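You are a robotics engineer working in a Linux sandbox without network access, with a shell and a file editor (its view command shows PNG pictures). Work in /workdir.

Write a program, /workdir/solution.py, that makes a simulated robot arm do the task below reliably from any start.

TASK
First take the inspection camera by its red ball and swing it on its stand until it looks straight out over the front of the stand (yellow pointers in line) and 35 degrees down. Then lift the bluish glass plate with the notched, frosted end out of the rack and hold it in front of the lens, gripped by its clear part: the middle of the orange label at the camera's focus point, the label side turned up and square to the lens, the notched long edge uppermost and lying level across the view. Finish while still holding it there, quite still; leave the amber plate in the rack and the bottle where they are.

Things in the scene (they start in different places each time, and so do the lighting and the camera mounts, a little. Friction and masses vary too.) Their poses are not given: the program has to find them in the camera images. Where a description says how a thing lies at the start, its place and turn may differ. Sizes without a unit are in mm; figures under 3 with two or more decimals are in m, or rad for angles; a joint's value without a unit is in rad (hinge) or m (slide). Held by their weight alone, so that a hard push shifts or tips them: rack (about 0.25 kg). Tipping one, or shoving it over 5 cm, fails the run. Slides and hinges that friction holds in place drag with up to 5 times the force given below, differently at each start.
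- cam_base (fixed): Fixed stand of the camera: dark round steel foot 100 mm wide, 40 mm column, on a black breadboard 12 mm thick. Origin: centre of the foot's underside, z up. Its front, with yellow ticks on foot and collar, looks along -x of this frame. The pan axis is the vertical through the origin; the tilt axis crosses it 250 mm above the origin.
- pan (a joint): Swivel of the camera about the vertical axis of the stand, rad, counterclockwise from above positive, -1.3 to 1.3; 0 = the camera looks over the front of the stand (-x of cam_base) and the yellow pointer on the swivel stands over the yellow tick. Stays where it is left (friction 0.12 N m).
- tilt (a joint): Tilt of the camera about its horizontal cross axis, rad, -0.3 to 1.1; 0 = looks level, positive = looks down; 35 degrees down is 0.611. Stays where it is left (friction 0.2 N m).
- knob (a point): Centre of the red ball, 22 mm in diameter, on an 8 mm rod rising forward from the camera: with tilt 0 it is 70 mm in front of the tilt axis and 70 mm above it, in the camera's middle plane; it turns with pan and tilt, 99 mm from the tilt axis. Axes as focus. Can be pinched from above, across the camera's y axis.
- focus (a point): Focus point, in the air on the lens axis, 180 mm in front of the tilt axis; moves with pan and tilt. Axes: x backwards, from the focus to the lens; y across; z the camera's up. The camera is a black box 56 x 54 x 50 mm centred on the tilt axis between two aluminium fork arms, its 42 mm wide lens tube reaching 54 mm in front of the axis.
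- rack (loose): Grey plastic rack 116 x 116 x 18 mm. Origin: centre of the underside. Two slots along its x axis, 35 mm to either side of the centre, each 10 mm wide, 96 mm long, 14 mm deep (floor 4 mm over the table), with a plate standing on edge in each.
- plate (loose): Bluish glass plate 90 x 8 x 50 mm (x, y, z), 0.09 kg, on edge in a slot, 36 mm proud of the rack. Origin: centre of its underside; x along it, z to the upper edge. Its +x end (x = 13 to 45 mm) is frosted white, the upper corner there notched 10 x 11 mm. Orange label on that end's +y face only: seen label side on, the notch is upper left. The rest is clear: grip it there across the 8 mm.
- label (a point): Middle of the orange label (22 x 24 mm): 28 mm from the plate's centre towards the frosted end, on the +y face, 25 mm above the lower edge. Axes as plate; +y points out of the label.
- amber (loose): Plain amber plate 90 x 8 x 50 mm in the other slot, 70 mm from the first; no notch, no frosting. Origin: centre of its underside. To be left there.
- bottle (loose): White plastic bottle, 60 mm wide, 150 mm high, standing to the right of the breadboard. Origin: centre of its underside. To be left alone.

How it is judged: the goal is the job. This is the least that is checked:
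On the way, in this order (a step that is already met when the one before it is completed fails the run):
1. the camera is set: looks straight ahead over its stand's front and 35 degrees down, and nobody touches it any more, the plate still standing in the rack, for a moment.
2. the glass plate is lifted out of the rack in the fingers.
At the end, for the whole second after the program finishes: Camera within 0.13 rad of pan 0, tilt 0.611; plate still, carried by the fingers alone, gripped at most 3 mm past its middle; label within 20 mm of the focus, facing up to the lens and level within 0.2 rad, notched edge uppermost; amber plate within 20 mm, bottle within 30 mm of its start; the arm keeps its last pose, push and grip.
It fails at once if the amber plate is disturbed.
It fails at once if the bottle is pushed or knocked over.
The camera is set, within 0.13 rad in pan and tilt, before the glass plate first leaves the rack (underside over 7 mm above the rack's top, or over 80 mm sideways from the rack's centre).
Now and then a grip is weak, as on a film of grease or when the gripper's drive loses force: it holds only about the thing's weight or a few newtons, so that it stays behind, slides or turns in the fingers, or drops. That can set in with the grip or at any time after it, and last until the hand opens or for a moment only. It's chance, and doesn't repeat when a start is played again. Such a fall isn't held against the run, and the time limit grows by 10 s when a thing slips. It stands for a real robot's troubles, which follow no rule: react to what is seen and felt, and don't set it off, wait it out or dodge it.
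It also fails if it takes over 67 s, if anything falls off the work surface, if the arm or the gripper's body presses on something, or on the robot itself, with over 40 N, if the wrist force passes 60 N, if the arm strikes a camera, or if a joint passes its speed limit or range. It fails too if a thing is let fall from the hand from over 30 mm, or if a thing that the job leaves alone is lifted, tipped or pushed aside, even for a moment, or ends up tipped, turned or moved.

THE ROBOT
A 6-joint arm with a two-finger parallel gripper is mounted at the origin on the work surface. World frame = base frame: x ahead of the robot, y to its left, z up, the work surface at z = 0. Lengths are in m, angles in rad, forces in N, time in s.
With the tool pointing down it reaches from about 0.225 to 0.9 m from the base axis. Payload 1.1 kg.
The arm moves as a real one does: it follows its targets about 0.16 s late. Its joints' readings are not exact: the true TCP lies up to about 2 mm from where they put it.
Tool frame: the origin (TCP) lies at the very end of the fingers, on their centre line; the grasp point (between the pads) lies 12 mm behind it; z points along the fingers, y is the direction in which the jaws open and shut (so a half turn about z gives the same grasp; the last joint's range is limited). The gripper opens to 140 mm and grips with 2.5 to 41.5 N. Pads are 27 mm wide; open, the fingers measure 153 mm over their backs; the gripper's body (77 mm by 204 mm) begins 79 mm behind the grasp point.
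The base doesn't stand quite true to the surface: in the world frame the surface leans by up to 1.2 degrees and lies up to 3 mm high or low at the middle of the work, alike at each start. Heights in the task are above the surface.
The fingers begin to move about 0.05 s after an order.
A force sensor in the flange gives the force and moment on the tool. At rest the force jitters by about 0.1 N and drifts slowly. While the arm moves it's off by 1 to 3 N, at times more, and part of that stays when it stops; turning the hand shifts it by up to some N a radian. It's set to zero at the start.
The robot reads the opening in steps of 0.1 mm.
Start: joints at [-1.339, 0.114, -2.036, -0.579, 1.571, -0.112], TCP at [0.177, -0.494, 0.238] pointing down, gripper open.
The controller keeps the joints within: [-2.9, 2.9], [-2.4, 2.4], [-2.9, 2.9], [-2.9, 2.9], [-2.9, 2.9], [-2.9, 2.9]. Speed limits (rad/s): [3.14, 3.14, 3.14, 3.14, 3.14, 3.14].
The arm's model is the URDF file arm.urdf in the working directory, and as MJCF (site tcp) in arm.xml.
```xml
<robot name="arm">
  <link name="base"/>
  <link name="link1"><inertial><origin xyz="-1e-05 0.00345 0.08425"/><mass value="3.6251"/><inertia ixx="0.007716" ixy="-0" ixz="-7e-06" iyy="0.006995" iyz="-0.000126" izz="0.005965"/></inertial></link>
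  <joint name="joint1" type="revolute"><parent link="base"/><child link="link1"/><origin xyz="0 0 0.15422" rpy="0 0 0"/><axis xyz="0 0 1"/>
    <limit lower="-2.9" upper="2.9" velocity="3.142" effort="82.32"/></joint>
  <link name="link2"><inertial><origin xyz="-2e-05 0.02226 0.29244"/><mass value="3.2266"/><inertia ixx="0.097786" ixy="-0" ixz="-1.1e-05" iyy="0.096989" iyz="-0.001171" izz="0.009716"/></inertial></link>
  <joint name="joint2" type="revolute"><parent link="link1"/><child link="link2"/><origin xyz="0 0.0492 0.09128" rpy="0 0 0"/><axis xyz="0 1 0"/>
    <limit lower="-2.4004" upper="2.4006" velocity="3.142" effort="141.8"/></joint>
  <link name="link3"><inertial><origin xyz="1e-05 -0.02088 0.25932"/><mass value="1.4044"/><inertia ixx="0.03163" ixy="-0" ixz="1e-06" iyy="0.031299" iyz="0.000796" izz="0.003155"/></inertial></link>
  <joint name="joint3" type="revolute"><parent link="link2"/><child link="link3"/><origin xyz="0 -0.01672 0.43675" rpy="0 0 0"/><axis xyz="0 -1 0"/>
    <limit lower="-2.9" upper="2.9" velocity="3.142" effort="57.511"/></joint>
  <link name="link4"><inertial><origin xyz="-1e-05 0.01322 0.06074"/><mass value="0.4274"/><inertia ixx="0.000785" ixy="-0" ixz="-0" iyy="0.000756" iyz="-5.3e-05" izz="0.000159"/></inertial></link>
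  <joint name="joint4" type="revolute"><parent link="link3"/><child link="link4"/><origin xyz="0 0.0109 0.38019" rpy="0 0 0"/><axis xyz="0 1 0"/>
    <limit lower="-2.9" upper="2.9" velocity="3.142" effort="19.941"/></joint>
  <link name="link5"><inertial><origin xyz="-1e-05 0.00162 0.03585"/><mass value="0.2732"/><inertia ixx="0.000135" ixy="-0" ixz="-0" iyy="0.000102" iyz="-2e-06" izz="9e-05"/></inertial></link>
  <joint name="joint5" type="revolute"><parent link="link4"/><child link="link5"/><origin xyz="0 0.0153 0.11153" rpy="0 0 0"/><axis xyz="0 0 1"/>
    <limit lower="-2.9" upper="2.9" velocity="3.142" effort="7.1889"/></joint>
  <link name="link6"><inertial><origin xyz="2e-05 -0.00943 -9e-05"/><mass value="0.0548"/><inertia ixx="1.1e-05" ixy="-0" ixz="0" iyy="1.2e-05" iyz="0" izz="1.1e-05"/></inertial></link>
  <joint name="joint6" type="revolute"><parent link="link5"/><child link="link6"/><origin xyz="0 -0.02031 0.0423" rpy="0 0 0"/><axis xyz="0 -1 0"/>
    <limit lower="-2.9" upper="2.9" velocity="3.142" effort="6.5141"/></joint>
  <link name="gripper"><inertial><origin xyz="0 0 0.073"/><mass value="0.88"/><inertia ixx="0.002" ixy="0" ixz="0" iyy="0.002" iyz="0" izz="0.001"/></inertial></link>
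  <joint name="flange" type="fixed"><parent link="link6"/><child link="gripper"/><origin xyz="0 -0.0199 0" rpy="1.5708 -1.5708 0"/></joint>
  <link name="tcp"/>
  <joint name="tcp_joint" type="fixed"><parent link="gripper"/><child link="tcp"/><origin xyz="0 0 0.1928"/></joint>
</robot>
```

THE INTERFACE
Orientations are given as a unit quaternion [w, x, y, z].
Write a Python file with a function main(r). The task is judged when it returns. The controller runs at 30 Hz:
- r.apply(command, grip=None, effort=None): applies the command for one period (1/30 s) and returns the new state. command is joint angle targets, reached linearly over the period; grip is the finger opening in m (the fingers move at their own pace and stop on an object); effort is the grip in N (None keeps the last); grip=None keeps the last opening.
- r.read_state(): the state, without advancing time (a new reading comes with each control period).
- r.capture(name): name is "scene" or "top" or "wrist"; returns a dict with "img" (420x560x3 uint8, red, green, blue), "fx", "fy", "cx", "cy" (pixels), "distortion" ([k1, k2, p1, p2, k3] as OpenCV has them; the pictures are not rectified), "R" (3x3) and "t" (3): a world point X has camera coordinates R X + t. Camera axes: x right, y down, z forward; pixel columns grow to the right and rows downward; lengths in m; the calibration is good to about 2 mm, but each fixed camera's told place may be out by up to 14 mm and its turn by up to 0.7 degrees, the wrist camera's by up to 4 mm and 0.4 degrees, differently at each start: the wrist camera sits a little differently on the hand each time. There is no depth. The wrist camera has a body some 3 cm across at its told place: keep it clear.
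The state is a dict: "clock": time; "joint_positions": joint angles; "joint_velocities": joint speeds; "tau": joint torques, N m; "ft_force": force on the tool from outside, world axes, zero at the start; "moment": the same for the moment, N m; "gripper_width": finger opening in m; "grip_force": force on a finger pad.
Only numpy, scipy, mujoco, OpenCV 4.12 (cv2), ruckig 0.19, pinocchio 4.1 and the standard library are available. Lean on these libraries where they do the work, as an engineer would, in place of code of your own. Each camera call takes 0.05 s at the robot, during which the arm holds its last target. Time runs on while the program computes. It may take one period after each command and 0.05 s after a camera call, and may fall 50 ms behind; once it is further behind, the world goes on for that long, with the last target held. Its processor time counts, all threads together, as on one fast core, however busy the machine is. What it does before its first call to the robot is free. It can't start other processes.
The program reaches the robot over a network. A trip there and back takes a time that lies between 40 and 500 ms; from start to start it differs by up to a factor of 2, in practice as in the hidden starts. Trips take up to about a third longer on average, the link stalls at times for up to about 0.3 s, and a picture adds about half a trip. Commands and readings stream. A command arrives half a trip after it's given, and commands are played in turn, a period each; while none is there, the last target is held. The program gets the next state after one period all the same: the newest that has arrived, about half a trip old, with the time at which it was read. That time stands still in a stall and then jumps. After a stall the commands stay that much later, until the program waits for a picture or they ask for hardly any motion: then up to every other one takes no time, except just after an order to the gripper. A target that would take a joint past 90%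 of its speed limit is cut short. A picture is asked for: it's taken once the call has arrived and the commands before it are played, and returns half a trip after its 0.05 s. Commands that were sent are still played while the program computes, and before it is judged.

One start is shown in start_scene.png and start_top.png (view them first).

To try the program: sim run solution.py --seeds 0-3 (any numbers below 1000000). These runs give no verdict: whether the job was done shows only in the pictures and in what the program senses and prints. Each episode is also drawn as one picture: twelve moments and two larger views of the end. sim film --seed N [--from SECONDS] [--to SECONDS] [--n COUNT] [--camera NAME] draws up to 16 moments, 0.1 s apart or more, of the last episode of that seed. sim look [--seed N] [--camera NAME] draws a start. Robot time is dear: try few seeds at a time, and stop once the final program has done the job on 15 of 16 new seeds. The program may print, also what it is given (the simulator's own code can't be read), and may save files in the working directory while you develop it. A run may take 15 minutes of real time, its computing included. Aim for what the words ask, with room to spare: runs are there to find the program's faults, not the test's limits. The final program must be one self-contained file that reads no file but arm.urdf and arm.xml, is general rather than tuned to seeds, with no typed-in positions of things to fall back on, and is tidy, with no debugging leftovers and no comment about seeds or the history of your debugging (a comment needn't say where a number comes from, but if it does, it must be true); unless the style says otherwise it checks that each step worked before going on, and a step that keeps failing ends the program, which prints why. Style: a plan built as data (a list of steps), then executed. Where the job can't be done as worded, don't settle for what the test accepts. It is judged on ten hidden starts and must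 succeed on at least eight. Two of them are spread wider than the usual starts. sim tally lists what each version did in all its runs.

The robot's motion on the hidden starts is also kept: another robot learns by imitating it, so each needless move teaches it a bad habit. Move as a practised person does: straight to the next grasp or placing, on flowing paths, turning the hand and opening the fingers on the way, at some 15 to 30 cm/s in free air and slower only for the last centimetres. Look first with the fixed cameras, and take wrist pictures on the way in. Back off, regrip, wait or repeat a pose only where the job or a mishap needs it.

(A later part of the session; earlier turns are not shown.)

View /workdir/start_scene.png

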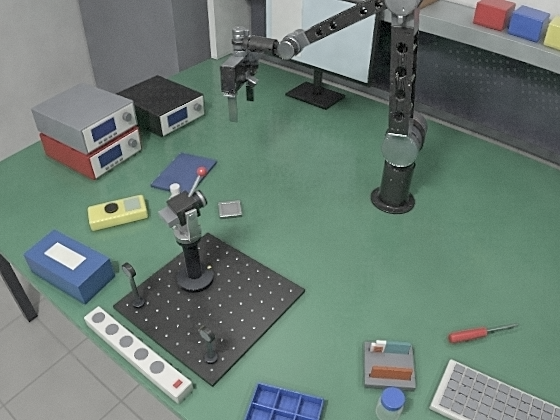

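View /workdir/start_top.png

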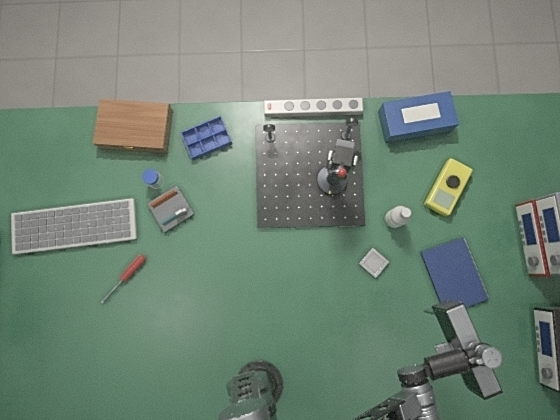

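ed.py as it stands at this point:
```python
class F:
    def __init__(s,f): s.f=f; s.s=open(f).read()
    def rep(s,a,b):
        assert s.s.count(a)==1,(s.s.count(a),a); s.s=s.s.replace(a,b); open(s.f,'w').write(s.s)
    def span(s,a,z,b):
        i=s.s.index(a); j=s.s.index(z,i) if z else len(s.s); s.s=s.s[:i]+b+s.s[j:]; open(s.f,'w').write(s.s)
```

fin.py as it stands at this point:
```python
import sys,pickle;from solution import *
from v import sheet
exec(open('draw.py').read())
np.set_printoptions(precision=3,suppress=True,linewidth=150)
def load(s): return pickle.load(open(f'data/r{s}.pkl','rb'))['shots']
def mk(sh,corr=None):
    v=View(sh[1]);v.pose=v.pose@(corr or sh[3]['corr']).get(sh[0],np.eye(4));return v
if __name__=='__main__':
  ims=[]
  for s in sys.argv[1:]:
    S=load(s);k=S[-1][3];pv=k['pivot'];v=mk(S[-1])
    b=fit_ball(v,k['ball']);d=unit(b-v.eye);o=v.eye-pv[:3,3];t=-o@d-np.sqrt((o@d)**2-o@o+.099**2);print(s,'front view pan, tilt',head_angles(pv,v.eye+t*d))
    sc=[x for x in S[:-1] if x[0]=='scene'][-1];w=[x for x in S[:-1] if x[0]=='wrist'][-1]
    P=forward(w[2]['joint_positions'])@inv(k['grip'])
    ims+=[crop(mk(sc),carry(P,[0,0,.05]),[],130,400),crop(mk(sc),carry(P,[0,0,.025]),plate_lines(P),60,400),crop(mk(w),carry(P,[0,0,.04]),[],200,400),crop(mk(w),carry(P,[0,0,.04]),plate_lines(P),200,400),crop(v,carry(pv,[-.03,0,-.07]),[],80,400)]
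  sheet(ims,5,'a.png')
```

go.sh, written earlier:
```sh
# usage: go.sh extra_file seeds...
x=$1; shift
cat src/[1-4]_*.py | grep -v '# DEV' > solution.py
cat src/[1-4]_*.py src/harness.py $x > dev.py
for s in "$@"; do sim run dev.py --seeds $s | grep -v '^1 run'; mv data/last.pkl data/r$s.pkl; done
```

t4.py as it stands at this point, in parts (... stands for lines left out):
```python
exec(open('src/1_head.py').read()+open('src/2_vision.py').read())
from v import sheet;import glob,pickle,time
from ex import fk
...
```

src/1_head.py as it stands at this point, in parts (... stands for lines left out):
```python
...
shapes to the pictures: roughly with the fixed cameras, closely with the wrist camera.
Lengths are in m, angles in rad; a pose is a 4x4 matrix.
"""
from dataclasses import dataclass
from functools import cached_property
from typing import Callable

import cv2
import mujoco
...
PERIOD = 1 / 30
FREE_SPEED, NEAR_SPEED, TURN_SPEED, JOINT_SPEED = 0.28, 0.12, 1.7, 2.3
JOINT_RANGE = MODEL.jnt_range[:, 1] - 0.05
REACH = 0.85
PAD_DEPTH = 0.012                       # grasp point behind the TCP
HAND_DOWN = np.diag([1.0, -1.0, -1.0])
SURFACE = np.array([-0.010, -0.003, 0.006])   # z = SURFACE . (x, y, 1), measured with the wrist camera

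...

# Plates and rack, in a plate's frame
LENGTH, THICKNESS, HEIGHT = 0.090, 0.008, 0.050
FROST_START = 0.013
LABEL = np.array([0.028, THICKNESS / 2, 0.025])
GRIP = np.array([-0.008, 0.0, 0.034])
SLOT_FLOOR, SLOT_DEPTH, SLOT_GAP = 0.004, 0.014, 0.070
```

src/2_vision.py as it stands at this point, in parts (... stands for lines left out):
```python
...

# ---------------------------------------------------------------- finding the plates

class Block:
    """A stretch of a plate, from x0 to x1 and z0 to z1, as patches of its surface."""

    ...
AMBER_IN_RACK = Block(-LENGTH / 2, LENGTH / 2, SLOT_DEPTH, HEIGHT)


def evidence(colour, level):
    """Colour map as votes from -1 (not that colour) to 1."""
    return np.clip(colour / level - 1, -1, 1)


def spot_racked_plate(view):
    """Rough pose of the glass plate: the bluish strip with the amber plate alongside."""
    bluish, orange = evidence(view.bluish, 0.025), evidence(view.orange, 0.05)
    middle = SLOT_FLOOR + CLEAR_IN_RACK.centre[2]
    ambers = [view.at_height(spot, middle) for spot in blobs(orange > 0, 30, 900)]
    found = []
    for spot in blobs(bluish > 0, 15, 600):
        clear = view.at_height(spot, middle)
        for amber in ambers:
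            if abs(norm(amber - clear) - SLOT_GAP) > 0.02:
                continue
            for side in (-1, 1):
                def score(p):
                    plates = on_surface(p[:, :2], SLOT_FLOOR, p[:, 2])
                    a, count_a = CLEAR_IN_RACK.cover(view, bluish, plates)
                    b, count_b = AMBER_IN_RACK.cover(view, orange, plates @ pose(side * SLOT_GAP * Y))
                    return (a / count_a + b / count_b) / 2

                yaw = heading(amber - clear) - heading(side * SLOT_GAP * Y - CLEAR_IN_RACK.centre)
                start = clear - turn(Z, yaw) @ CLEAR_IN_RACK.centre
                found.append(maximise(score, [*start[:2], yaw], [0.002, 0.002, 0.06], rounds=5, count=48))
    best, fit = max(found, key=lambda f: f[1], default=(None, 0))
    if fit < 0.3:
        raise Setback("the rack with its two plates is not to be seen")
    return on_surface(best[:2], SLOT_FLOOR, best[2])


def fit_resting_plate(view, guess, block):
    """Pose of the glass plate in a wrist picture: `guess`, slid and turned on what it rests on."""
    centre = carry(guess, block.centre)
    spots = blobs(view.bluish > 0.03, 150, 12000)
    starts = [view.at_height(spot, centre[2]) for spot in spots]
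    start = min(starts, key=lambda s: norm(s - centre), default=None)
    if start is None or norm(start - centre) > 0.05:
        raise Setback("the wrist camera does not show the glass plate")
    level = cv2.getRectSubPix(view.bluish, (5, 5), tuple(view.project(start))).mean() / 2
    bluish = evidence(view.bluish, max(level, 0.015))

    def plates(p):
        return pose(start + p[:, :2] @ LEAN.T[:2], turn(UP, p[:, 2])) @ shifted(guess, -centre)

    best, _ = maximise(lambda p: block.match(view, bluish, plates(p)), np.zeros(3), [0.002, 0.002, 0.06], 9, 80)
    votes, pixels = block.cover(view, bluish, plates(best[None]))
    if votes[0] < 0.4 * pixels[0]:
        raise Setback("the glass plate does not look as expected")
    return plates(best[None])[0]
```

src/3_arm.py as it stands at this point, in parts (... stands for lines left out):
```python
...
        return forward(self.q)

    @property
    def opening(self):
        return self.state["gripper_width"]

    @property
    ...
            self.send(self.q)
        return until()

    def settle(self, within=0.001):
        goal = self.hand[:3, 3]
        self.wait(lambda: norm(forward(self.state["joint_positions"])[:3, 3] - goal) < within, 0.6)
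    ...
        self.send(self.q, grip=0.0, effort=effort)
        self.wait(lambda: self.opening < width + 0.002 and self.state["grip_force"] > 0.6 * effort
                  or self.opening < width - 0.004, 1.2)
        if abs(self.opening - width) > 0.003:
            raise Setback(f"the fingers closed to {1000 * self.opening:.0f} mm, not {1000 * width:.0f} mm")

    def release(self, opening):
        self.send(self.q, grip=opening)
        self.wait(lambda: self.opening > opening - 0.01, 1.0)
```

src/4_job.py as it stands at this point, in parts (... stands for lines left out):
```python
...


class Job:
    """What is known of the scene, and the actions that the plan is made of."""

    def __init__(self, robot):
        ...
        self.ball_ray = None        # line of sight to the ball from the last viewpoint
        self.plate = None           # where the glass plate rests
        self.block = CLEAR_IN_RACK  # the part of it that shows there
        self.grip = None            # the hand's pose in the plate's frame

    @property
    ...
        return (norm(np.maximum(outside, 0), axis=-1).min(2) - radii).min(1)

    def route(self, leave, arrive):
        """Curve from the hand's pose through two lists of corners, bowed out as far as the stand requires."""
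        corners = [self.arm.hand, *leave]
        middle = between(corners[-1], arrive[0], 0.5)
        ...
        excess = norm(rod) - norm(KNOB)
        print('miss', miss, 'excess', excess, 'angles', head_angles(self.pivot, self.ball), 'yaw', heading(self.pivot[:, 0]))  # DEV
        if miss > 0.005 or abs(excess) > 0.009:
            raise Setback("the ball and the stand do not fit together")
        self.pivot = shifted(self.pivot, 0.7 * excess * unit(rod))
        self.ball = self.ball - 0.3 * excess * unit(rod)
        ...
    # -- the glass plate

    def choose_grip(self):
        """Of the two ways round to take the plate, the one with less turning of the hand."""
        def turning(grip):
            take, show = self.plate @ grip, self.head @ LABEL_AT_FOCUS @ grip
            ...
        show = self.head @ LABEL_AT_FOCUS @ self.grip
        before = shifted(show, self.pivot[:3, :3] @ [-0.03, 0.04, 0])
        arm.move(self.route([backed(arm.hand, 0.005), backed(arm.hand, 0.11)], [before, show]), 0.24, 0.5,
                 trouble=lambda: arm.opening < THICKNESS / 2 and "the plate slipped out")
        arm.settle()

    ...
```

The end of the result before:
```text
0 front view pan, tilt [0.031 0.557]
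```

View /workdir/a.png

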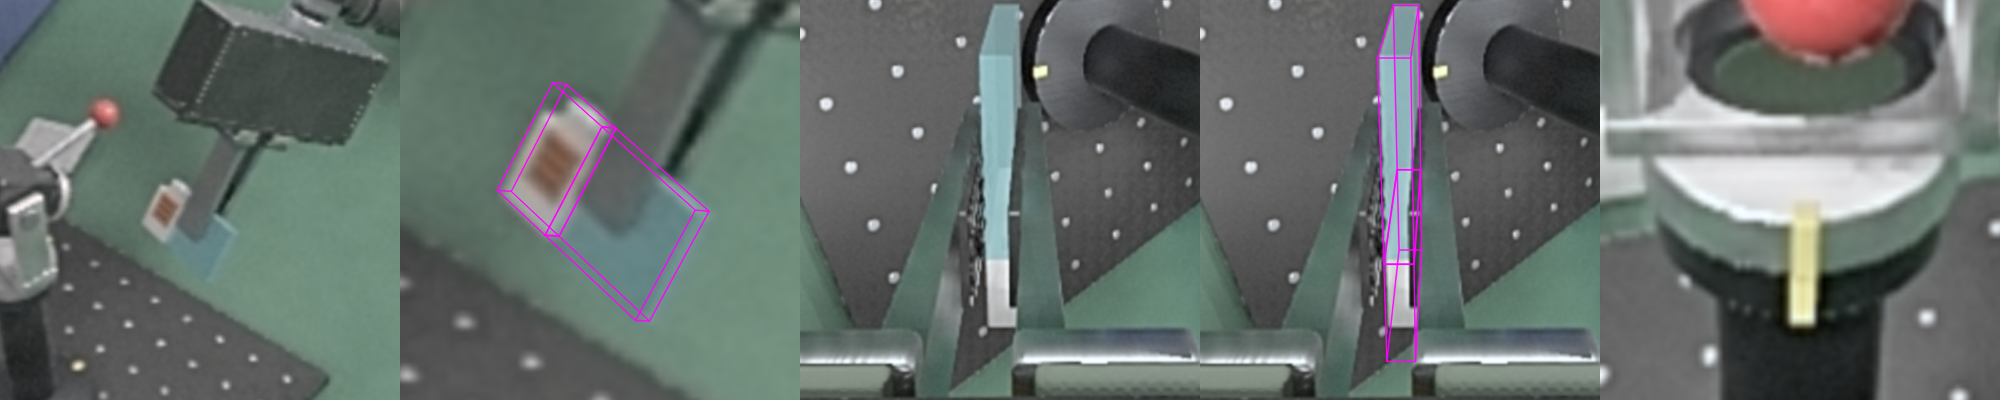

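```bash
cd /workdir; python - <<'E'
from ed import F
f=F('src/1_head.py')
f.rep('FROST_START = 0.013\n','FROST_START, NOTCH_X, NOTCH_Z = 0.013, 0.035, 0.039\n')
f.rep('from functools import cached_property\n','from functools import cached_property\nfrom itertools import product\n')
f.rep('from dataclasses','from collections import Counter\nfrom dataclasses')
f=F('src/2_vision.py')
f.span('class Block:','def spot_racked_plate','''def evidence(colour, level):
    """Colour map as votes from -1 (not that colour) to 1."""
    return np.clip(colour / level - 1, -1, 1)


class Block:
    """A plate from its -x end to x1 and from z0 to its upper edge, as patches of surface."""

    def __init__(self, x1, z0, cells=(10, 3, 6)):
        low, high = np.array([-LENGTH / 2, -THICKNESS / 2, z0]), np.array([x1, THICKNESS / 2, HEIGHT])
        cell = (high - low) / cells
        points, areas = [], []
        for axis in range(3):
            for level, sign in ((low[axis], -1), (high[axis], 1)):
                lines = [[level] if k == axis else low[k] + cell[k] * (np.arange(cells[k]) + 0.5) for k in range(3)]
                face = np.array(list(product(*lines)))
                stagger = np.outer(np.arange(len(face)), [0.618, 0.755, 0.570]) % 1
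                points += list(face + (stagger - stagger.mean(0)) * cell * (np.arange(3) != axis))
                areas += [sign * np.eye(3)[axis] * cell.prod() / cell[axis]] * len(face)
        self.centre, self.points, self.areas = (low + high) / 2, np.array(points), np.array(areas)

    def cover(self, view, image, poses):
        """Sum of `image` over the pixels that the block covers at each pose, and how many they are."""
        facing = carry(inv(poses), view.eye) @ self.areas.T - (self.points * self.areas).sum(1)
        shown = facing.max(0) > 0
        points = carry(poses, self.points[shown])
        depth = (points - view.eye) @ view.pose[:3, 2]
        pixels = np.maximum(facing[:, shown], 0) * view.K[0, 0] ** 2 / (depth * depth * depth)
        return (pixels * sample(image, view.project(points))).sum(1), pixels.sum(1)


class GlassShape:
    """The glass plate above the height z0: its clear part and points along its edges."""

    def __init__(self, z0):
        self.clear = Block(FROST_START, z0)
        end = LENGTH / 2
        self.outline = np.array([[x, 0, z] for x, z in [
            (-end, z0), (FROST_START, z0), (end, z0), (end, NOTCH_Z), (NOTCH_X, NOTCH_Z),
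            (NOTCH_X, HEIGHT), (FROST_START, HEIGHT), (-end, HEIGHT)]])
        following = np.roll(self.outline, -1, axis=0)
        normals = np.cross(Y, unit(following - self.outline))
        half = THICKNESS / 2 * Y
        edges = [(a - half, a + half, n, m, 6) for a, n, m in zip(self.outline, normals, np.roll(normals, 1, axis=0))]
        for side in (-1, 1):
            edges += [(a + side * half, b + side * half, n, side * Y, round(norm(b - a) / 0.005))
                      for a, b, n in [*zip(self.outline, following, normals), (*self.outline[[1, 6]], side * Y)]]
        rows = [(p, unit(b - a), n, m) for a, b, n, m, count in edges for p in np.linspace(a, b, count + 2)[1:-1]]
        self.points, self.along, *self.faces = np.swapaxes(rows, 0, 1)

    def match(self, view, bluish, poses, area):
        """How well the clear part fills a bluish patch of about `area` pixels, and the edges lie on edges."""
        eyes = carry(inv(poses), view.eye)
        seen = np.logical_or(*(eyes @ n.T > (self.points * n).sum(1) for n in self.faces))
        used = seen.any(0)
        step = edge_step(view, view.rgb, carry(poses, self.points[used]),
                         self.along[used] @ np.swapaxes(poses[:, :3, :3], 1, 2))
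        edges = np.average(np.tanh(norm(step, axis=-1) / 80), axis=1, weights=seen[:, used])
        return self.clear.cover(view, bluish, poses)[0] / area + 2 * edges

    def filled(self, view, bluish, plate):
        """Mean vote over the clear part, and its area in pixels."""
        (votes,), (area,) = self.clear.cover(view, bluish, plate[None])
        return votes / area, area


WHOLE, RACKED = GlassShape(0), GlassShape(SLOT_DEPTH)
AMBER = Block(LENGTH / 2, SLOT_DEPTH)


''')
f.span('def spot_racked_plate',None,'''def spot_plates(view):
    """Rough poses of the glass and the amber plate: a bluish strip with an amber one alongside."""
    bluish, orange = evidence(view.bluish, 0.025), evidence(view.orange, 0.05)
    centre = RACKED.clear.centre
    clears, ambers = ([view.at_height(spot, SLOT_FLOOR + centre[2]) for spot in blobs(votes > 0, 15, 900)]
                      for votes in (bluish, orange))
    found = []
    for clear, amber, gap in product(clears, ambers, (-SLOT_GAP * Y, SLOT_GAP * Y)):
        if abs(norm(amber - clear) - SLOT_GAP) > 0.02:
            continue

        def score(p):
            plates = on_surface(p[:, :2], SLOT_FLOOR, p[:, 2])
            return (np.divide(*RACKED.clear.cover(view, bluish, plates))
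                    + np.divide(*AMBER.cover(view, orange, plates @ pose(gap)))) / 2

        yaw = heading(amber - clear) - heading(gap - centre)
        start = clear - turn(Z, yaw) @ centre
        best, fit = maximise(score, [*start[:2], yaw], [0.002, 0.002, 0.06], 5, 48)
        found.append((fit, on_surface(best[:2], SLOT_FLOOR, best[2]), gap))
    fit, plate, gap = max(found, key=lambda f: f[0], default=(0, None, None))
    if fit < 0.2:
        raise Setback("the rack with its two plates is not to be seen")
    return plate, plate @ pose(gap)


def bluish_patch(view, near, within):
    """Middle of the bluish patch nearest to a point, taken at that point's height, and the votes for it."""
    scale = (view.K[0, 0] / norm(near - view.eye)) ** 2
    mask = cv2.morphologyEx((view.bluish > 0.025).astype(np.uint8), cv2.MORPH_OPEN, np.ones((4, 4)))
    places = [view.at_height(spot, near[2]) for spot in blobs(mask, 2e-4 * scale, 6e-3 * scale)]
    place = min(places, key=lambda p: norm(p - near), default=None)
    if place is None or norm(place - near) > within:
        raise Setback("the glass plate is not to be seen")
    level = np.percentile(cv2.getRectSubPix(view.bluish, (9, 9), tuple(view.project(place))), 75) / 2
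    return place, evidence(view.bluish, max(float(level), 0.015))


def fit_standing_plate(view, guess, shape):
    """Pose of the upright glass plate in a wrist picture: `guess`, slid and turned on what it stands on."""
    centre = carry(guess, shape.clear.centre)
    start, bluish = bluish_patch(view, centre, 0.05)
    _, area = shape.filled(view, bluish, shifted(guess, start - centre))

    def plates(p):
        return pose(start + p[..., :2] @ LEAN.T[:2], turn(UP, p[..., 2])) @ shifted(guess, -centre)

    best, _ = maximise(lambda p: shape.match(view, bluish, plates(p), area), np.zeros(3), [0.003, 0.003, 0.06], 9, 80)
    if shape.filled(view, bluish, plates(best))[0] < 0.1:
        raise Setback("the glass plate does not stand as expected")
    return plates(best)


def fit_fallen_plate(view, near):
    """Pose of the glass plate on either face or on its lower edge, at any turn, in a wrist picture."""
    start, bluish = bluish_patch(view, near, 0.10)
    area = HEIGHT * (LENGTH / 2 + FROST_START) * (view.K[0, 0] / norm(start - view.eye)) ** 2
    yaws = turn(Z, np.linspace(0, 2 * np.pi, 120, endpoint=False))
    label = LABEL + np.array(list(product([-0.007, 0, 0.007], [0], [-0.007, 0, 0.007])))
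    found = []
    for label_up in (-1, 0, 1):
        def score(plates):
            orange = (sample(view.orange, view.project(carry(plates, label))) > 0.05).mean(1)
            return WHOLE.match(view, bluish, plates, area) + 0.5 * label_up * orange

        trials = pose(start, yaws @ turn(X, label_up * np.pi / 2)) @ pose(-WHOLE.clear.centre)
        for quarter in np.split(trials, 4):
            found.append(refine_pose(score, quarter[score(quarter).argmax()], view.eye, 0.012, 5, 48))
    return max(found, key=lambda f: f[1])[0]


def refine_pose(score, guess, eye, depth, rounds, count):
    """Best pose of the plate near a guess, which is least certain along the line of sight from `eye`."""
    centre = carry(guess, WHOLE.clear.centre)
    axes = np.array([X, Y, unit(eye - centre)])

    def plates(p):
        return pose(centre + p[..., :3] @ axes, Rotation.from_rotvec(p[..., 3:]).as_matrix()) @ shifted(guess, -centre)

    best, fit = maximise(lambda p: score(plates(p)), np.zeros(6), [0.0015, 0.0015, depth, 0.07, 0.07, 0.03],
                         rounds, count)
    return plates(best), fit


def refine_fallen_plate(views, guess):
    """Pose of the plate, which may lie aslant, from one or more wrist pictures."""
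    votes = [bluish_patch(view, carry(guess, WHOLE.clear.centre), 0.05)[1] for view in views]
    areas = [WHOLE.filled(view, bluish, guess)[1] for view, bluish in zip(views, votes)]

    def score(plates):
        return sum(WHOLE.match(view, bluish, plates, area) for view, bluish, area in zip(views, votes, areas))

    plate, _ = refine_pose(score, guess, views[0].eye, 0.005, 16, 120)
    if WHOLE.filled(views[-1], votes[-1], plate)[0] < 0.2:
        raise Setback("the fallen plate does not look as expected")
    return plate


def fit_held_plate(wrist, scene, hand, grip):
    """The hand's pose in the frame of the plate, which may have slid and turned between the pads."""
    guess = hand @ inv(grip)
    pads = pose(carry(grip, -PAD_DEPTH * Z))
    votes = [evidence(view.bluish, 0.025) for view in (wrist, scene)]
    finger = carry(hand, list(product([-0.015, 0.015], [-0.011, 0.011], [-0.09, 0.001])))
    cv2.fillConvexPoly(votes[1], cv2.convexHull(scene.project(finger).round().astype(np.int32)), 0)
    areas = [WHOLE.filled(view, bluish, guess)[1] for view, bluish in zip((wrist, scene), votes)]
    orange = cv2.blur((scene.orange > 0.05).astype(np.float32), (7, 7))

    def plates(p):
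        return guess @ pads @ pose(p[..., :3], turn(Y, p[..., 3])) @ inv(pads)

    def score(p):
        from_scene = shifted(plates(p), p[:, 4:] @ scene.pose[:3, :2].T)
        return (WHOLE.match(wrist, votes[0], plates(p), areas[0])
                + WHOLE.match(scene, votes[1], from_scene, areas[1])
                + 0.3 * sample(orange, scene.project(carry(from_scene, [LABEL])))[:, 0]
                - 0.02 * np.square(p[:, 4:] / 0.003).sum(1))

    fits = [maximise(score, np.zeros(6), [slide, 0.0005, slide, angle, 0.002, 0.002], rounds, count)
            for slide, angle, rounds, count in ((0.0015, 0.02, 8, 64), (0.008, 0.4, 14, 120))]
    best, _ = fits[int(fits[1][1] > fits[0][1] + 0.05)]
    if max(WHOLE.filled(view, bluish, plates(best))[0] for view, bluish in zip((wrist, scene), votes)) < 0:
        raise Setback("the glass plate is not to be seen between the fingers")
    return inv(plates(best)) @ hand


# ---------------------------------------------------------------- finding room

def bare_spot(top, near):
    """The place (x, y) nearest to a point where the top picture shows a wide stretch of bare surface."""
    busy = cv2.morphologyEx(top.rgb, cv2.MORPH_GRADIENT, np.ones((3, 3))).max(2) > 28
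    room = cv2.distanceTransform((~busy).astype(np.uint8), cv2.DIST_L2, 3) * top.eye[2] / top.K[0, 0]
    places = np.vstack([circle(np.linspace(-1, 1, 41), radius) for radius in np.arange(0.34, 0.6, 0.02)])
    rooms = sample(room, top.project(places[None]))[0]
    return places[np.argmax(10 * np.minimum(rooms, 0.12) - norm(places - near, axis=1)), :2]


def bottle_like(top):
    """Feet of the white things of about the bottle's size in the top picture."""
    bright = cv2.morphologyEx(top.rgb.min(2), cv2.MORPH_TOPHAT, np.ones((41, 41))) > 30
    solid = cv2.morphologyEx(bright.astype(np.uint8), cv2.MORPH_OPEN, np.ones((7, 7)))
    return [top.at_height(spot, 0.08) * [1, 1, 0] for spot in blobs(solid, 200, 900)]


''')
f=F('src/3_arm.py')
f.span('    def settle(','    def grip(','''    def settle(self, within):
        """Let the arm come this close to its target, or to rest if something holds it back."""
        goal = self.hand[:3, 3]
        since = self.state["clock"]
        self.wait(lambda: norm(self.actual[:3, 3] - goal) < within
                  or self.state["clock"] > since + 0.2 and norm(self.state["joint_velocities"]) < 0.02, 0.9)

''')
f.rep('''    @property
    def opening(self):''','''    @property
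    def actual(self):
        return forward(self.state["joint_positions"])

    @property
    def weak(self):
        return self.state["grip_force"] < 0.5 * GRIP_EFFORT

    @property
    def opening(self):''')
f.span('    def grip(','        if abs(self.opening - width)','''    def grip(self, width):
        """Close the fingers on a thing of this width."""
        self.send(self.q, grip=0.0, effort=GRIP_EFFORT)
        self.wait(lambda: self.opening < width + 0.002 and not self.weak or self.opening < width - 0.004, 1.2)
''')
f.rep('''not {1000 * width:.0f} mm")
''','''not {1000 * width:.0f} mm")
        if self.weak:
            raise Setback("the grip is weak")
''')
f.rep("self.opening > opening - 0.01","abs(self.opening - opening) < 0.01")
F('src/1_head.py').rep('REACH = 0.85\n','REACH = 0.85\nGRIP_EFFORT = 30.0\n')
E
cat > src/4_job.py <<'E'
# ---------------------------------------------------------------- the job

OPENING, WIDE_OPENING = 0.055, 0.115
BALL_PITCH, BALL_DEPTH = 0.3, 0.014
SWING_LEAD = np.array([0.02, 0.04])     # pan and tilt by which the arm typically yields to the hinges' drag
LABEL_AT_FOCUS = pose(FOCUS, turn(Z, -np.pi / 2)) @ pose(-LABEL)
PLATE_GRIPS = [pose(GRIP, turn(Z, yaw) @ HAND_DOWN) @ pose(PAD_DEPTH * Z) for yaw in (0, np.pi)]


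def hand_boxes(opening):
    """Centres and half sizes of the gripper's body, the wrist camera, the wrist and the fingers."""
    return np.swapaxes([[[0, 0, -0.135], [0.039, 0.102, 0.044]],
                        [[0.065, 0.013, -0.172], [0.040, 0.020, 0.020]],
                        [[0, 0, -0.215], [0.035, 0.035, 0.045]],
                        [[0, 0, -0.045], [0.014, opening / 2 + 0.007, 0.045]]], 0, 1)


def gaps(hands, spheres, opening=OPENING):
    """Least distance from the hand to some spheres (x, y, z, radius), for each of its poses."""
    centres, halves = hand_boxes(opening)
    outside = abs(carry(inv(hands), spheres[:, :3])[:, :, None] - centres) - halves
    return (norm(np.maximum(outside, 0), axis=-1).min(2) - spheres[:, 3]).min(1)


class Job:
    """What is known of the scene, and the actions that the plan is made of."""

    def __init__(self, robot):
        self.arm = Arm(robot)
        self.top = None             # the first top picture
        self.scene_ball = None      # the first scene picture and the ball's pixel in it
        self.foot = None            # rough place of the stand
        self.pivot = None           # the inspection camera's frame at pan 0, tilt 0
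        self.ball = None
        self.ball_ray = None        # line of sight to the ball from the first viewpoint
        self.amber = None
        self.plate = None           # where the glass plate last rested
        self.shape = RACKED         # how much of it shows there
        self.plate_view = None      # the wrist picture in which it was found after a fall
        self.grip = None            # the hand's pose in the plate's frame
        self.corrected = False      # whether a slip in this grip has been made up for already

    @property
    def head(self):
        return head_pose(self.pivot, *head_angles(self.pivot, self.ball))

    @property
    def stand_spheres(self):
        centres = np.vstack([carry(self.head, [KNOB, [0, 0, 0], [-0.04, 0, 0], [0.04, 0, 0]]),
                             carry(self.pivot, np.outer([-0.05, -0.09, -0.13, -0.17, -0.21], Z))])
        return np.c_[centres, [BALL_RADIUS, 0.050, 0.027, 0.033, 0.045, 0.038, 0.025, 0.025, 0.025]]

    def route(self, leave, arrive):
        """Curve from the hand's pose through two lists of corners, bowed out as far as the stand requires."""
        corners = [self.arm.hand, *leave]
        middle = between(corners[-1], arrive[0], 0.5)
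        away = unit((middle[:3, 3] - self.pivot[:3, 3]) * [1, 1, 0])
        routes = []
        for bow in (0, 0.03, 0.06, 0.10, 0.15):
            hands = curve(*corners, shifted(middle, bow * away), *arrive)
            gap = gaps(hands, self.stand_spheres)
            from_ends = norm(hands[:, None, :3, 3] - hands[[0, -1], :3, 3], axis=-1)
            wanted = np.minimum(0.03, (gap[[0, -1]] + 0.1 * from_ends).min(1) - 0.004)
            if (gap >= wanted).all():
                print('  bow', bow, 'gap', gap.min().round(4))  # DEV
                return hands
            routes.append(((gap - wanted).min() - 0.02 * bow, gap.min(), hands))
        _, gap, hands = max(routes, key=lambda r: r[0])
        print('  tight', [round(r[1], 4) for r in routes], gap)  # DEV
        if gap < 0:
            raise Setback("the stand is in the way")
        return hands

    def survey(self):
        arm = self.arm
        arm.corrections.clear()
        self.top, scene, wrist = (arm.look(camera) for camera in ("top", "scene", "wrist"))
        shift = arm.hand[:3, :3] @ fit_mount_shift(wrist, arm.hand, arm.opening)
        arm.corrections["wrist"] = pose(shift @ wrist.pose[:3, :3])
        self.ball, pixel = spot_ball(self.top, scene)
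        self.scene_ball = scene, pixel
        self.foot = fit_foot(scene, self.ball, 0.13)
        try:
            self.plate, self.amber = spot_plates(self.top)
        except Setback:
            self.plate, self.amber = spot_plates(scene)

    # -- aiming the inspection camera

    def ball_grip(self, ball):
        pan, _ = head_angles(self.pivot, ball)
        rotation = self.pivot[:3, :3] @ turn(Z, pan) @ turn(Y, -BALL_PITCH) @ HAND_DOWN
        return pose(ball, rotation) @ pose(BALL_DEPTH * Z)

    def sight_stand(self):
        arm = self.arm
        facing = on_surface(self.foot, BOARD_THICKNESS + PIVOT_HEIGHT, heading(self.foot) / 2)
        sideways = 0.5 * carry(inv(facing), self.ball)[1] - 0.02
        viewpoint = facing @ pose([-0.195, sideways, 0.095], turn(Y, -0.45) @ HAND_DOWN)
        if norm(viewpoint[:3, 3] - arm.hand[:3, 3]) < 0.01:
            viewpoint = shifted(viewpoint, [-0.02, 0.05, 0])    # a second try needs another angle
        arm.move(curve(arm.hand, viewpoint), opening=OPENING)
        view = arm.look("wrist")
        self.pivot = fit_stand(view, self.foot)
        self.ball = fit_ball(view, self.ball)
        self.ball_ray = view.eye, unit(self.ball - view.eye)

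    def sight_ball(self):
        arm = self.arm
        above = backed(self.ball_grip(self.ball), 0.05)
        arm.move(curve(arm.hand, shifted(between(arm.hand, above, 0.65), 0.02 * Z), above))
        view = arm.look("wrist")
        self.ball, miss = crossing([self.ball_ray, (view.eye, unit(fit_ball(view, self.ball) - view.eye))])
        rod = self.ball - self.pivot[:3, 3]
        excess = norm(rod) - norm(KNOB)
        print('  miss %.4f excess %.4f' % (miss, excess), 'angles', head_angles(self.pivot, self.ball), 'yaw %.2f' % heading(self.pivot[:, 0]))  # DEV
        if miss > 0.005 or abs(excess) > 0.009:
            raise Setback("the ball and the stand do not fit together")
        self.pivot = shifted(self.pivot, 0.7 * excess * unit(rod))
        self.ball = self.ball - 0.3 * excess * unit(rod)
        scene, pixel = self.scene_ball
        arm.corrections["scene"] = pose(scene.miss(pixel, self.ball) @ scene.pose[:3, :3])

    def pinch_ball(self):
        arm = self.arm
        grip = self.ball_grip(self.ball)
        between_fingers = abs(carry(inv(arm.hand), self.ball)[1]) < 0.011
        corners = [] if between_fingers else [backed(arm.hand, 0.05), backed(grip, 0.06)]
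        arm.move(curve(arm.hand, *corners, grip), NEAR_SPEED, 0.25, trouble=arm.resistance(15))
        arm.settle(0.012)
        arm.grip(2 * BALL_RADIUS)

    def swing_camera(self):
        """Lead the ball along its arc, then make up for what the arm has yielded."""
        arm = self.arm
        resistance = arm.resistance(38)
        goal = np.array([0, GOAL_TILT])
        start = head_angles(self.pivot, self.ball)
        aim = goal + SWING_LEAD * np.clip((goal - start) / 0.1, -1, 1)

        def trouble():
            return (arm.weak or arm.opening < 1.6 * BALL_RADIUS) and "the grip on the ball failed" or resistance()

        for _ in range(3):
            balls = carry(head_pose(self.pivot, *np.linspace(start, aim, 25).T), KNOB)
            arm.move(np.array([self.ball_grip(ball) for ball in balls]), 0.09, 0.3, trouble=trouble)
            arm.settle(0)
            self.ball = carry(arm.actual, -BALL_DEPTH * Z)
            short = goal - head_angles(self.pivot, self.ball)
            print('  short', short)  # DEV
            if abs(short).max() < 0.025:
                break
            start, aim = aim, aim + short

    def check_camera(self):
        """Let go, and see where the ball is while the fingers open."""
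        arm = self.arm
        arm.send(arm.q, grip=OPENING)
        wrist, scene = arm.look("wrist"), arm.look("scene")
        seen = fit_ball(wrist, carry(arm.actual, -BALL_DEPTH * Z))
        for pixel in red_spots(scene, norm(seen - scene.eye)):
            point, miss = crossing([(wrist.eye, unit(seen - wrist.eye)), scene.ray(pixel)])
            if miss < 0.004 and norm(point - seen) < 0.015:
                print('  wrist', head_angles(self.pivot, seen), 'scene', head_angles(self.pivot, point))  # DEV
                seen = (point + seen) / 2
        if norm(seen - self.ball) > 0.004:
            self.ball = seen
        arm.wait(lambda: arm.opening > OPENING - 0.015, 0.6)
        pan, tilt = head_angles(self.pivot, self.ball)
        if max(abs(pan), abs(tilt - GOAL_TILT)) > 0.06:
            raise Setback(f"the camera stands at pan {pan:.2f}, tilt {tilt:.2f}")

    # -- showing it the glass plate

    def choose_grip(self):
        """Of the two ways round to take the plate, the one with less turning of the hand."""
        def turning(grip):
            take, show = self.plate @ grip, self.head @ LABEL_AT_FOCUS @ grip
            yaws = [coordinates(hand)[5] for hand in (self.arm.hand, take, show)]
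            return abs(yaws[1] - heading(take[:3, 3])) > 2.55, abs(np.diff(yaws)).sum()
        return min(PLATE_GRIPS, key=turning)

    def sight_plate(self):
        arm = self.arm
        if arm.opening < OPENING - 0.015:
            arm.release(OPENING)
        self.grip = self.choose_grip()
        above = backed(self.plate @ self.grip, 0.075)
        if norm(above[:2, 3] - arm.hand[:2, 3]) < 0.05 and angle_between(above, arm.hand) < 0.3:
            arm.move(curve(arm.hand, above))
        else:
            leave = [backed(arm.hand, 0.01), backed(arm.hand, 0.055)]
            leave[1][2, 3] = max(leave[1][2, 3], above[2, 3])
            descent = min(0.05, leave[1][2, 3] - above[2, 3])
            arm.move(self.route(leave, [backed(above, descent), above]))
        self.plate = fit_standing_plate(arm.look("wrist"), self.plate, self.shape)

    def take_plate(self):
        arm = self.arm
        grip = self.plate @ self.grip
        arm.move(curve(arm.hand, backed(grip, 0.055), backed(grip, 0.025), grip), NEAR_SPEED, 0.25,
                 OPENING, arm.resistance(12))
        arm.settle(0.008)
        arm.grip(THICKNESS)
        self.corrected = False

    def present_plate(self):
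        arm = self.arm
        taken = arm.hand
        show = self.head @ LABEL_AT_FOCUS @ self.grip
        before = shifted(show, self.pivot[:3, :3] @ [-0.03, 0.04, 0])
        lift = lambda: norm(arm.hand[:3, 3] - taken[:3, 3])

        def trouble():
            return (arm.opening < THICKNESS / 2 and "the plate slipped out"
                    or arm.weak and lift() < 0.015 and "the grip went weak")

        try:
            arm.move(self.route([backed(taken, 0.005), backed(taken, 0.11)], [before, show]), 0.24, 0.5,
                     trouble=trouble)
        except Setback as setback:
            if lift() < 0.03:
                arm.move(curve(arm.hand, taken), NEAR_SPEED, 0.2)
                arm.settle(0.002)
                setback.resume = "sight plate"
            raise
        arm.settle(0.0015)

    def check_plate(self):
        """See the label at the focus; make up for a small slip, and give up a grip that is not sound."""
        arm = self.arm
        scene, wrist = arm.look("scene"), arm.look("wrist")
        if arm.opening > THICKNESS / 2:
            self.grip = fit_held_plate(wrist, scene, arm.actual, self.grip)
            arm.send(arm.q)
        if arm.opening < THICKNESS / 2:
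            raise Setback("the plate slipped out", "find plate")
        pads = carry(self.grip, -PAD_DEPTH * Z)
        held, wanted = arm.actual @ inv(self.grip), self.head @ LABEL_AT_FOCUS
        off, askew = norm(carry(held, LABEL) - carry(wanted, LABEL)), angle_between(held, wanted)
        print('  pads', pads, 'off %.4f askew %.3f' % (off, askew))  # DEV
        if arm.weak or pads[0] > -0.001 or pads[2] > HEIGHT - 0.002:
            raise Setback("the grip is no longer sound")
        if off < 0.007 and askew < 0.07:
            print(f"Done: the label is seen {1000 * off:.0f} mm from the focus, {askew:.2f} rad from square.")
            return
        if self.corrected or askew > 0.5:
            raise Setback("the plate slips in the fingers")
        self.corrected = True
        arm.move(self.route([], [wanted @ self.grip]), NEAR_SPEED)
        arm.settle(0.0015)
        raise Setback("the plate had shifted in the fingers", "check plate")

    # -- mending a slip or a fall

    def room(self, hand, opening):
        """Clearance of a low pose of the hand and of the way in to it; negative if it can't be taken."""
        try:
            inverse(hand, self.arm.trajectory(curve(self.arm.hand, hand), 1, 0.1)[-1])
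        except Setback:
            return -1.0
        forearm = DATA.body("link4").xpos[2] - 0.05
        corners = [centre + half * signs for centre, half in list(zip(*hand_boxes(opening)))[:-1]
                   for signs in product([-1, 1], repeat=3)]
        others = [(*p, 0.022) for p in carry(self.amber, list(product([-0.04, 0, 0.04], [0], [0.01, 0.04])))]
        others += [(*(foot + z * Z), 0.045) for foot in self.bottles for z in (0.03, 0.07, 0.11)]
        spheres = np.vstack([self.stand_spheres, others])
        return min(forearm, carry(hand, corners)[:, 2].min(),
                   gaps(np.array([hand, backed(hand, 0.05)]), spheres, opening).min())

    @cached_property
    def bottles(self):
        return bottle_like(self.top)

    def find_plate(self):
        """Look for the plate where it last stood, or else around the place where it was lost."""
        arm = self.arm
        lost = on_surface(arm.actual[:2, 3], THICKNESS)[:3, 3]
        arm.release(OPENING)
        if norm(lost[:2] - self.plate[:2, 3]) < 0.05 and self.plate[2, 2] > 0.9 and arm.hand[2, 3] > 0.07:
            with suppress(Setback):
                plate = fit_standing_plate(arm.look("wrist"), self.plate, self.shape)
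                if norm(plate[:3, 3] - self.plate[:3, 3]) < 0.008:
                    self.plate = plate
                    return "take plate"
        for camera in ("scene", "top"):
            with suppress(Setback):
                lost, _ = bluish_patch(arm.look(camera), lost, 0.3)
                break
        facing = pose(lost, turn(Z, heading(lost)))
        viewpoints = [facing @ pose([-back, 0, 0.11], turn(Y, -3 * back) @ HAND_DOWN) for back in (0.03, 0.08, 0.13)]
        viewpoint = max(viewpoints, key=lambda hand: min(0.025, self.room(hand, WIDE_OPENING)))
        rise = max(viewpoint[2, 3] - arm.hand[2, 3], 0)
        arm.move(self.route([backed(arm.hand, rise / 2)], [viewpoint]), opening=WIDE_OPENING)
        arm.settle(0.003)
        self.plate_view = arm.look("wrist")
        self.plate = refine_fallen_plate([self.plate_view], fit_fallen_plate(self.plate_view, lost))
        print('  fallen', self.plate[:3, 3], self.plate[2, :3])  # DEV
        if self.plate[2, 2] > 0.9:
            racked = abs(norm(self.plate[:2, 3] - self.amber[:2, 3]) - SLOT_GAP) < 0.03
            self.shape = RACKED if racked else WHOLE
            self.plate = pose(self.plate[:3, 3], LEAN @ turn(Z, heading(self.plate[:, 0])))
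            return "sight plate"

    def end_grip(self, lean, spin):
        """Grip across the two ends of the lying plate, the hand leaning over its notched edge."""
        face = np.sign(self.plate[2, 1]) * Y
        fingers = -np.cos(lean) * face - np.sin(lean) * Z
        across = np.sin(lean) * face - np.cos(lean) * Z
        lowest_corner = 0.033 * Z - (THICKNESS / 2 - 0.0005) * face
        rotation = np.c_[across, np.cross(fingers, across), fingers] @ turn(Z, spin)
        return pose(lowest_corner + 0.0135 * across, rotation)

    def pick_up_plate(self):
        arm = self.arm
        grips = [self.end_grip(lean, spin) for spin in (0, np.pi) for lean in (0.65, 0.5, 0.8, 0.35)]
        rooms = [min(0.015, self.room(self.plate @ grip, WIDE_OPENING)) for grip in grips]
        print('  rooms', np.array(rooms))  # DEV
        if max(rooms) < 0.003:
            raise Setback("there is no room for the hand where the plate lies")
        self.grip = grips[np.argmax(rooms)]
        above = backed(self.plate @ self.grip, 0.05)
        arm.move(self.route([], [shifted(above, 0.05 * Z), above]))
        arm.settle(0.003)
        self.plate = refine_fallen_plate([self.plate_view, arm.look("wrist")], self.plate)
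        print('  refined', self.plate[:3, 3], self.plate[2, :3])  # DEV
        arm.move(curve(arm.hand, self.plate @ self.grip), 0.06, 0.3, trouble=arm.resistance(15))
        arm.settle(0.001)
        arm.grip(LENGTH)

    def stand_plate(self):
        """Set the plate on its lower edge on bare surface, where it can be gripped anew."""
        arm = self.arm
        width = arm.opening
        opening = WIDE_OPENING if width > OPENING else OPENING
        spot = bare_spot(self.top, arm.hand[:3, 3])
        yaws = heading(arm.hand[:3, :3] @ self.grip[0, :3]) + 0.5 * np.array([0, 1, -1, 2, -2, 3, -3, 4, -4, 5, -5, 6])
        for plate in on_surface(spot, 0.0, yaws):
            place = plate @ self.grip
            if abs(coordinates(place)[5] - coordinates(arm.hand)[5]) < 3.3 and self.room(place, opening) > 0.012:
                break
        else:
            raise Setback("there is no room to set the plate down", "stand plate")

        def dropped():
            return arm.opening < max(width - 0.004, THICKNESS / 2) and "the plate slipped out"

        raised = shifted(arm.hand, max(0.09 - arm.hand[2, 3], 0) * Z)
        arm.move(self.route([raised], [shifted(place, 0.08 * Z), shifted(place, 0.02 * Z)]), 0.2, 0.5, trouble=dropped)
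        arm.move(curve(arm.hand, shifted(place, -0.001 * Z)), 0.05, 0.25, trouble=dropped)
        arm.settle(0.001)
        arm.release(opening)
        self.plate, self.shape = plate, WHOLE


# ---------------------------------------------------------------- the plan

@dataclass(frozen=True)
class Step:
    name: str
    action: Callable    # raises a Setback if it did not work; may return the name of a step to skip to
    then: str | None
    on_setback: str


PLAN = [
    Step("survey", Job.survey, then="sight stand", on_setback="survey"),
    Step("sight stand", Job.sight_stand, then="sight ball", on_setback="sight stand"),
    Step("sight ball", Job.sight_ball, then="pinch ball", on_setback="sight stand"),
    Step("pinch ball", Job.pinch_ball, then="swing camera", on_setback="check camera"),
    Step("swing camera", Job.swing_camera, then="check camera", on_setback="check camera"),
    Step("check camera", Job.check_camera, then="sight plate", on_setback="pinch ball"),
    Step("sight plate", Job.sight_plate, then="take plate", on_setback="find plate"),
    Step("take plate", Job.take_plate, then="present plate", on_setback="sight plate"),
    Step("present plate", Job.present_plate, then="check plate", on_setback="find plate"),
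    Step("check plate", Job.check_plate, then=None, on_setback="stand plate"),
    # Only after a mishap:
    Step("find plate", Job.find_plate, then="pick up plate", on_setback="find plate"),
    Step("pick up plate", Job.pick_up_plate, then="stand plate", on_setback="find plate"),
    Step("stand plate", Job.stand_plate, then="sight plate", on_setback="find plate"),
]
MOST_SETBACKS = 4


def main(r):
    job = Job(r)
    steps = {step.name: step for step in PLAN}
    setbacks = Counter()
    step = PLAN[0]
    while step:
        print(step.name, round(job.arm.state["clock"], 1), end='; ')  # DEV
        try:
            following = step.action(job) or step.then
        except Setback as setback:
            print(f"{step.name}: {setback}")
            setbacks[step.name] += 1
            if setbacks[step.name] == MOST_SETBACKS:
                print(f"Giving up: '{step.name}' failed {MOST_SETBACKS} times.")
                return
            following = setback.resume or step.on_setback
        step = steps.get(following)
E
python - <<'E'
from ed import F
F('src/1_head.py').rep('from dataclasses','from contextlib import suppress\nfrom dataclasses')
F('src/4_job.py').rep('''        arm.release(OPENING)
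        if norm(lost''','''        arm.release(OPENING if self.plate[2, 2] > 0.9 else WIDE_OPENING)
        if norm(lost''')
E
bash go.sh /dev/null 1 6 8 11; python fin.py 1 6 8 11
```

View /workdir/a.png

```text
seed 1: ran (16.65 s, 0.19 s of it while the program computed)
  peaks (forces smoothed over 0.04 s; joint_speed as a share of its limit): {'wrist_N': 24.05, 'joint_speed': 0.56}
  printed:
    survey 0.0; sight stand 0.5; sight ball 2.8;   miss 0.0001 excess -0.0015 angles [0.0321 0.0949] yaw -0.02
    pinch ball 3.8; swing camera 4.9;   short [-0.0242  0.0141]
    check camera 6.1;   wrist [0.02  0.639] scene [0.0297 0.5828]
    sight plate 6.5;   bow 0 gap -0.011
    take plate 8.9; present plate 10.3;   bow 0 gap 0.0106
    check plate 13.1;   pads [-0.0117  0.      0.0355] off 0.0041 askew 0.017
    Done: the label is seen 4 mm from the focus, 0.02 rad from square.
    Traceback (most recent call last):
      File "/workdir/dev.py", line 1143, in main
        a.move(curve(a.hand,shifted(a.hand,-.12*j.pivot[:3,0]+.03*Z),shifted(v,-.05*j.pivot[:3,0]),v)); a.settle(); a.look('wrist')
                                                                                                        ~~~~~~~~^^
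    TypeError: Arm.settle() missing 1 required positional argument: 'within'
seed 1 drawn, picture: /workdir/pics/film_19_1.png
seed 6: ran (21.26 s, 0.2 s of it while the program computed)
  peaks (forces smoothed over 0.04 s; joint_speed as a share of its limit): {'wrist_N': 16.68, 'joint_speed': 0.61}
  printed:
    survey 0.0; sight stand 0.6; sight ball 2.7;   miss 0.0004 excess 0.0475 angles [-0.6408  0.2394] yaw 1.13
    sight ball: the ball and the stand do not fit together
    sight stand 3.9; sight ball 5.0;   miss 0.0001 excess -0.0017 angles [ 0.7183 -0.1075] yaw 0.01
    pinch ball 6.2; swing camera 7.3;   short [-0.0356  0.0132]
      short [ 0.0003 -0.0043]
    check camera 9.8;   wrist [-0.0001  0.632 ] scene [0.007  0.5825]
    sight plate 10.3;   bow 0 gap -0.011
    take plate 13.0; present plate 14.5;   bow 0 gap 0.0106
    check plate 17.6;   pads [-0.0083 -0.      0.0358] off 0.0016 askew 0.005
    Done: the label is seen 2 mm from the focus, 0.01 rad from square.
    Traceback (most recent call last):
      File "/workdir/dev.py", line 1143, in main
        a.move(curve(a.hand,shifted(a.hand,-.12*j.pivot[:3,0]+.03*Z),shifted(v,-.05*j.pivot[:3,0]),v)); a.settle(); a.look('wrist')
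                                                                                                        ~~~~~~~~^^
    TypeError: Arm.settle() missing 1 required positional argument: 'within'
seed 6 drawn, picture: /workdir/pics/film_20_6.png
seed 8: ran (18.86 s, 0.19 s of it while the program computed)
  peaks (forces smoothed over 0.04 s; joint_speed as a share of its limit): {'wrist_N': 17.01, 'joint_speed': 0.55}
  printed:
    survey 0.0; sight stand 0.6; sight stand: the yellow tick on the stand's foot is not to be seen
    sight stand 3.1; sight ball 3.9;   miss 0.0000 excess -0.0009 angles [-0.0237  0.209 ] yaw -0.21
    pinch ball 4.9; swing camera 6.0;   short [ 0.0171 -0.0364]
      short [-0.0046 -0.0271]
      short [-0.0061 -0.0002]
    check camera 8.3; sight plate 8.7;   bow 0 gap -0.011
    take plate 11.3; present plate 12.7;   bow 0 gap 0.0106
    check plate 15.3;   pads [-0.0069  0.0002  0.0372] off 0.0040 askew 0.019
    Done: the label is seen 4 mm from the focus, 0.02 rad from square.
    Traceback (most recent call last):
      File "/workdir/dev.py", line 1143, in main
        a.move(curve(a.hand,shifted(a.hand,-.12*j.pivot[:3,0]+.03*Z),shifted(v,-.05*j.pivot[:3,0]),v)); a.settle(); a.look('wrist')
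                                                                                                        ~~~~~~~~^^
    TypeError: Arm.settle() missing 1 required positional argument: 'within'
seed 8 drawn, picture: /workdir/pics/film_21_8.png
seed 11: ran (17.1 s, 0.18 s of it while the program computed)
  peaks (forces smoothed over 0.04 s; joint_speed as a share of its limit): {'wrist_N': 12.35, 'joint_speed': 0.66}
  printed:
    survey 0.0; sight stand 0.6; sight ball 2.9;   miss 0.0002 excess -0.0013 angles [-0.6803  0.2798] yaw -0.38
    pinch ball 4.1; swing camera 5.2;   short [ 0.0034 -0.0315]
      short [-0.0006 -0.031 ]
      short [-0.0014 -0.0044]
    check camera 7.9;   wrist [-0.0002  0.6482] scene [0.0058 0.6038]
    sight plate 8.4;   bow 0 gap -0.011
    take plate 10.6; present plate 12.1;   bow 0 gap 0.0106
    check plate 15.0;   pads [-0.007  -0.0001  0.0359] off 0.0024 askew 0.007
    Done: the label is seen 2 mm from the focus, 0.01 rad from square.
    Traceback (most recent call last):
      File "/workdir/dev.py", line 1143, in main
        a.move(curve(a.hand,shifted(a.hand,-.12*j.pivot[:3,0]+.03*Z),shifted(v,-.05*j.pivot[:3,0]),v)); a.settle(); a.look('wrist')
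        ~~~~~~^^^^^^^^^^^^^^^^^^^^^^^^^^^^^^^^^^^^^^^^^^^^^^^^^^^^^^^^^^^^^^^^^^^^^^^^^^^^^^^^^^^^^^^^
      File "/workdir/dev.py", line 675, in move
        for q in self.trajectory(poses, speed, ramp):
                 ~~~~~~~~~~~~~~~^^^^^^^^^^^^^^^^^^^^
      File "/workdir/dev.py", line 662, in trajectory
        joints.append(inverse(hand, joints[-1]))
                      ~~~~~~~^^^^^^^^^^^^^^^^^^
      File "/workdir/dev.py", line 586, in inverse
        raise Setback("the pose is out of the arm's reach")
    program.Setback: the pose is out of the arm's reach
seed 11 drawn, picture: /workdir/pics/film_22_11.png
Traceback (most recent call last):
  File "/workdir/fin.py", line 12, in <module>
    b=fit_ball(v,k['ball']);d=unit(b-v.eye);o=v.eye-pv[:3,3];t=-o@d-np.sqrt((o@d)**2-o@o+.099**2);print(s,'front view pan, tilt',head_angles(pv,v.eye+t*d))
  File "/workdir/solution.py", line 282, in fit_ball
    raise Setback("the wrist camera does not show the red ball")
solution.Setback: the wrist camera does not show the red ball
```

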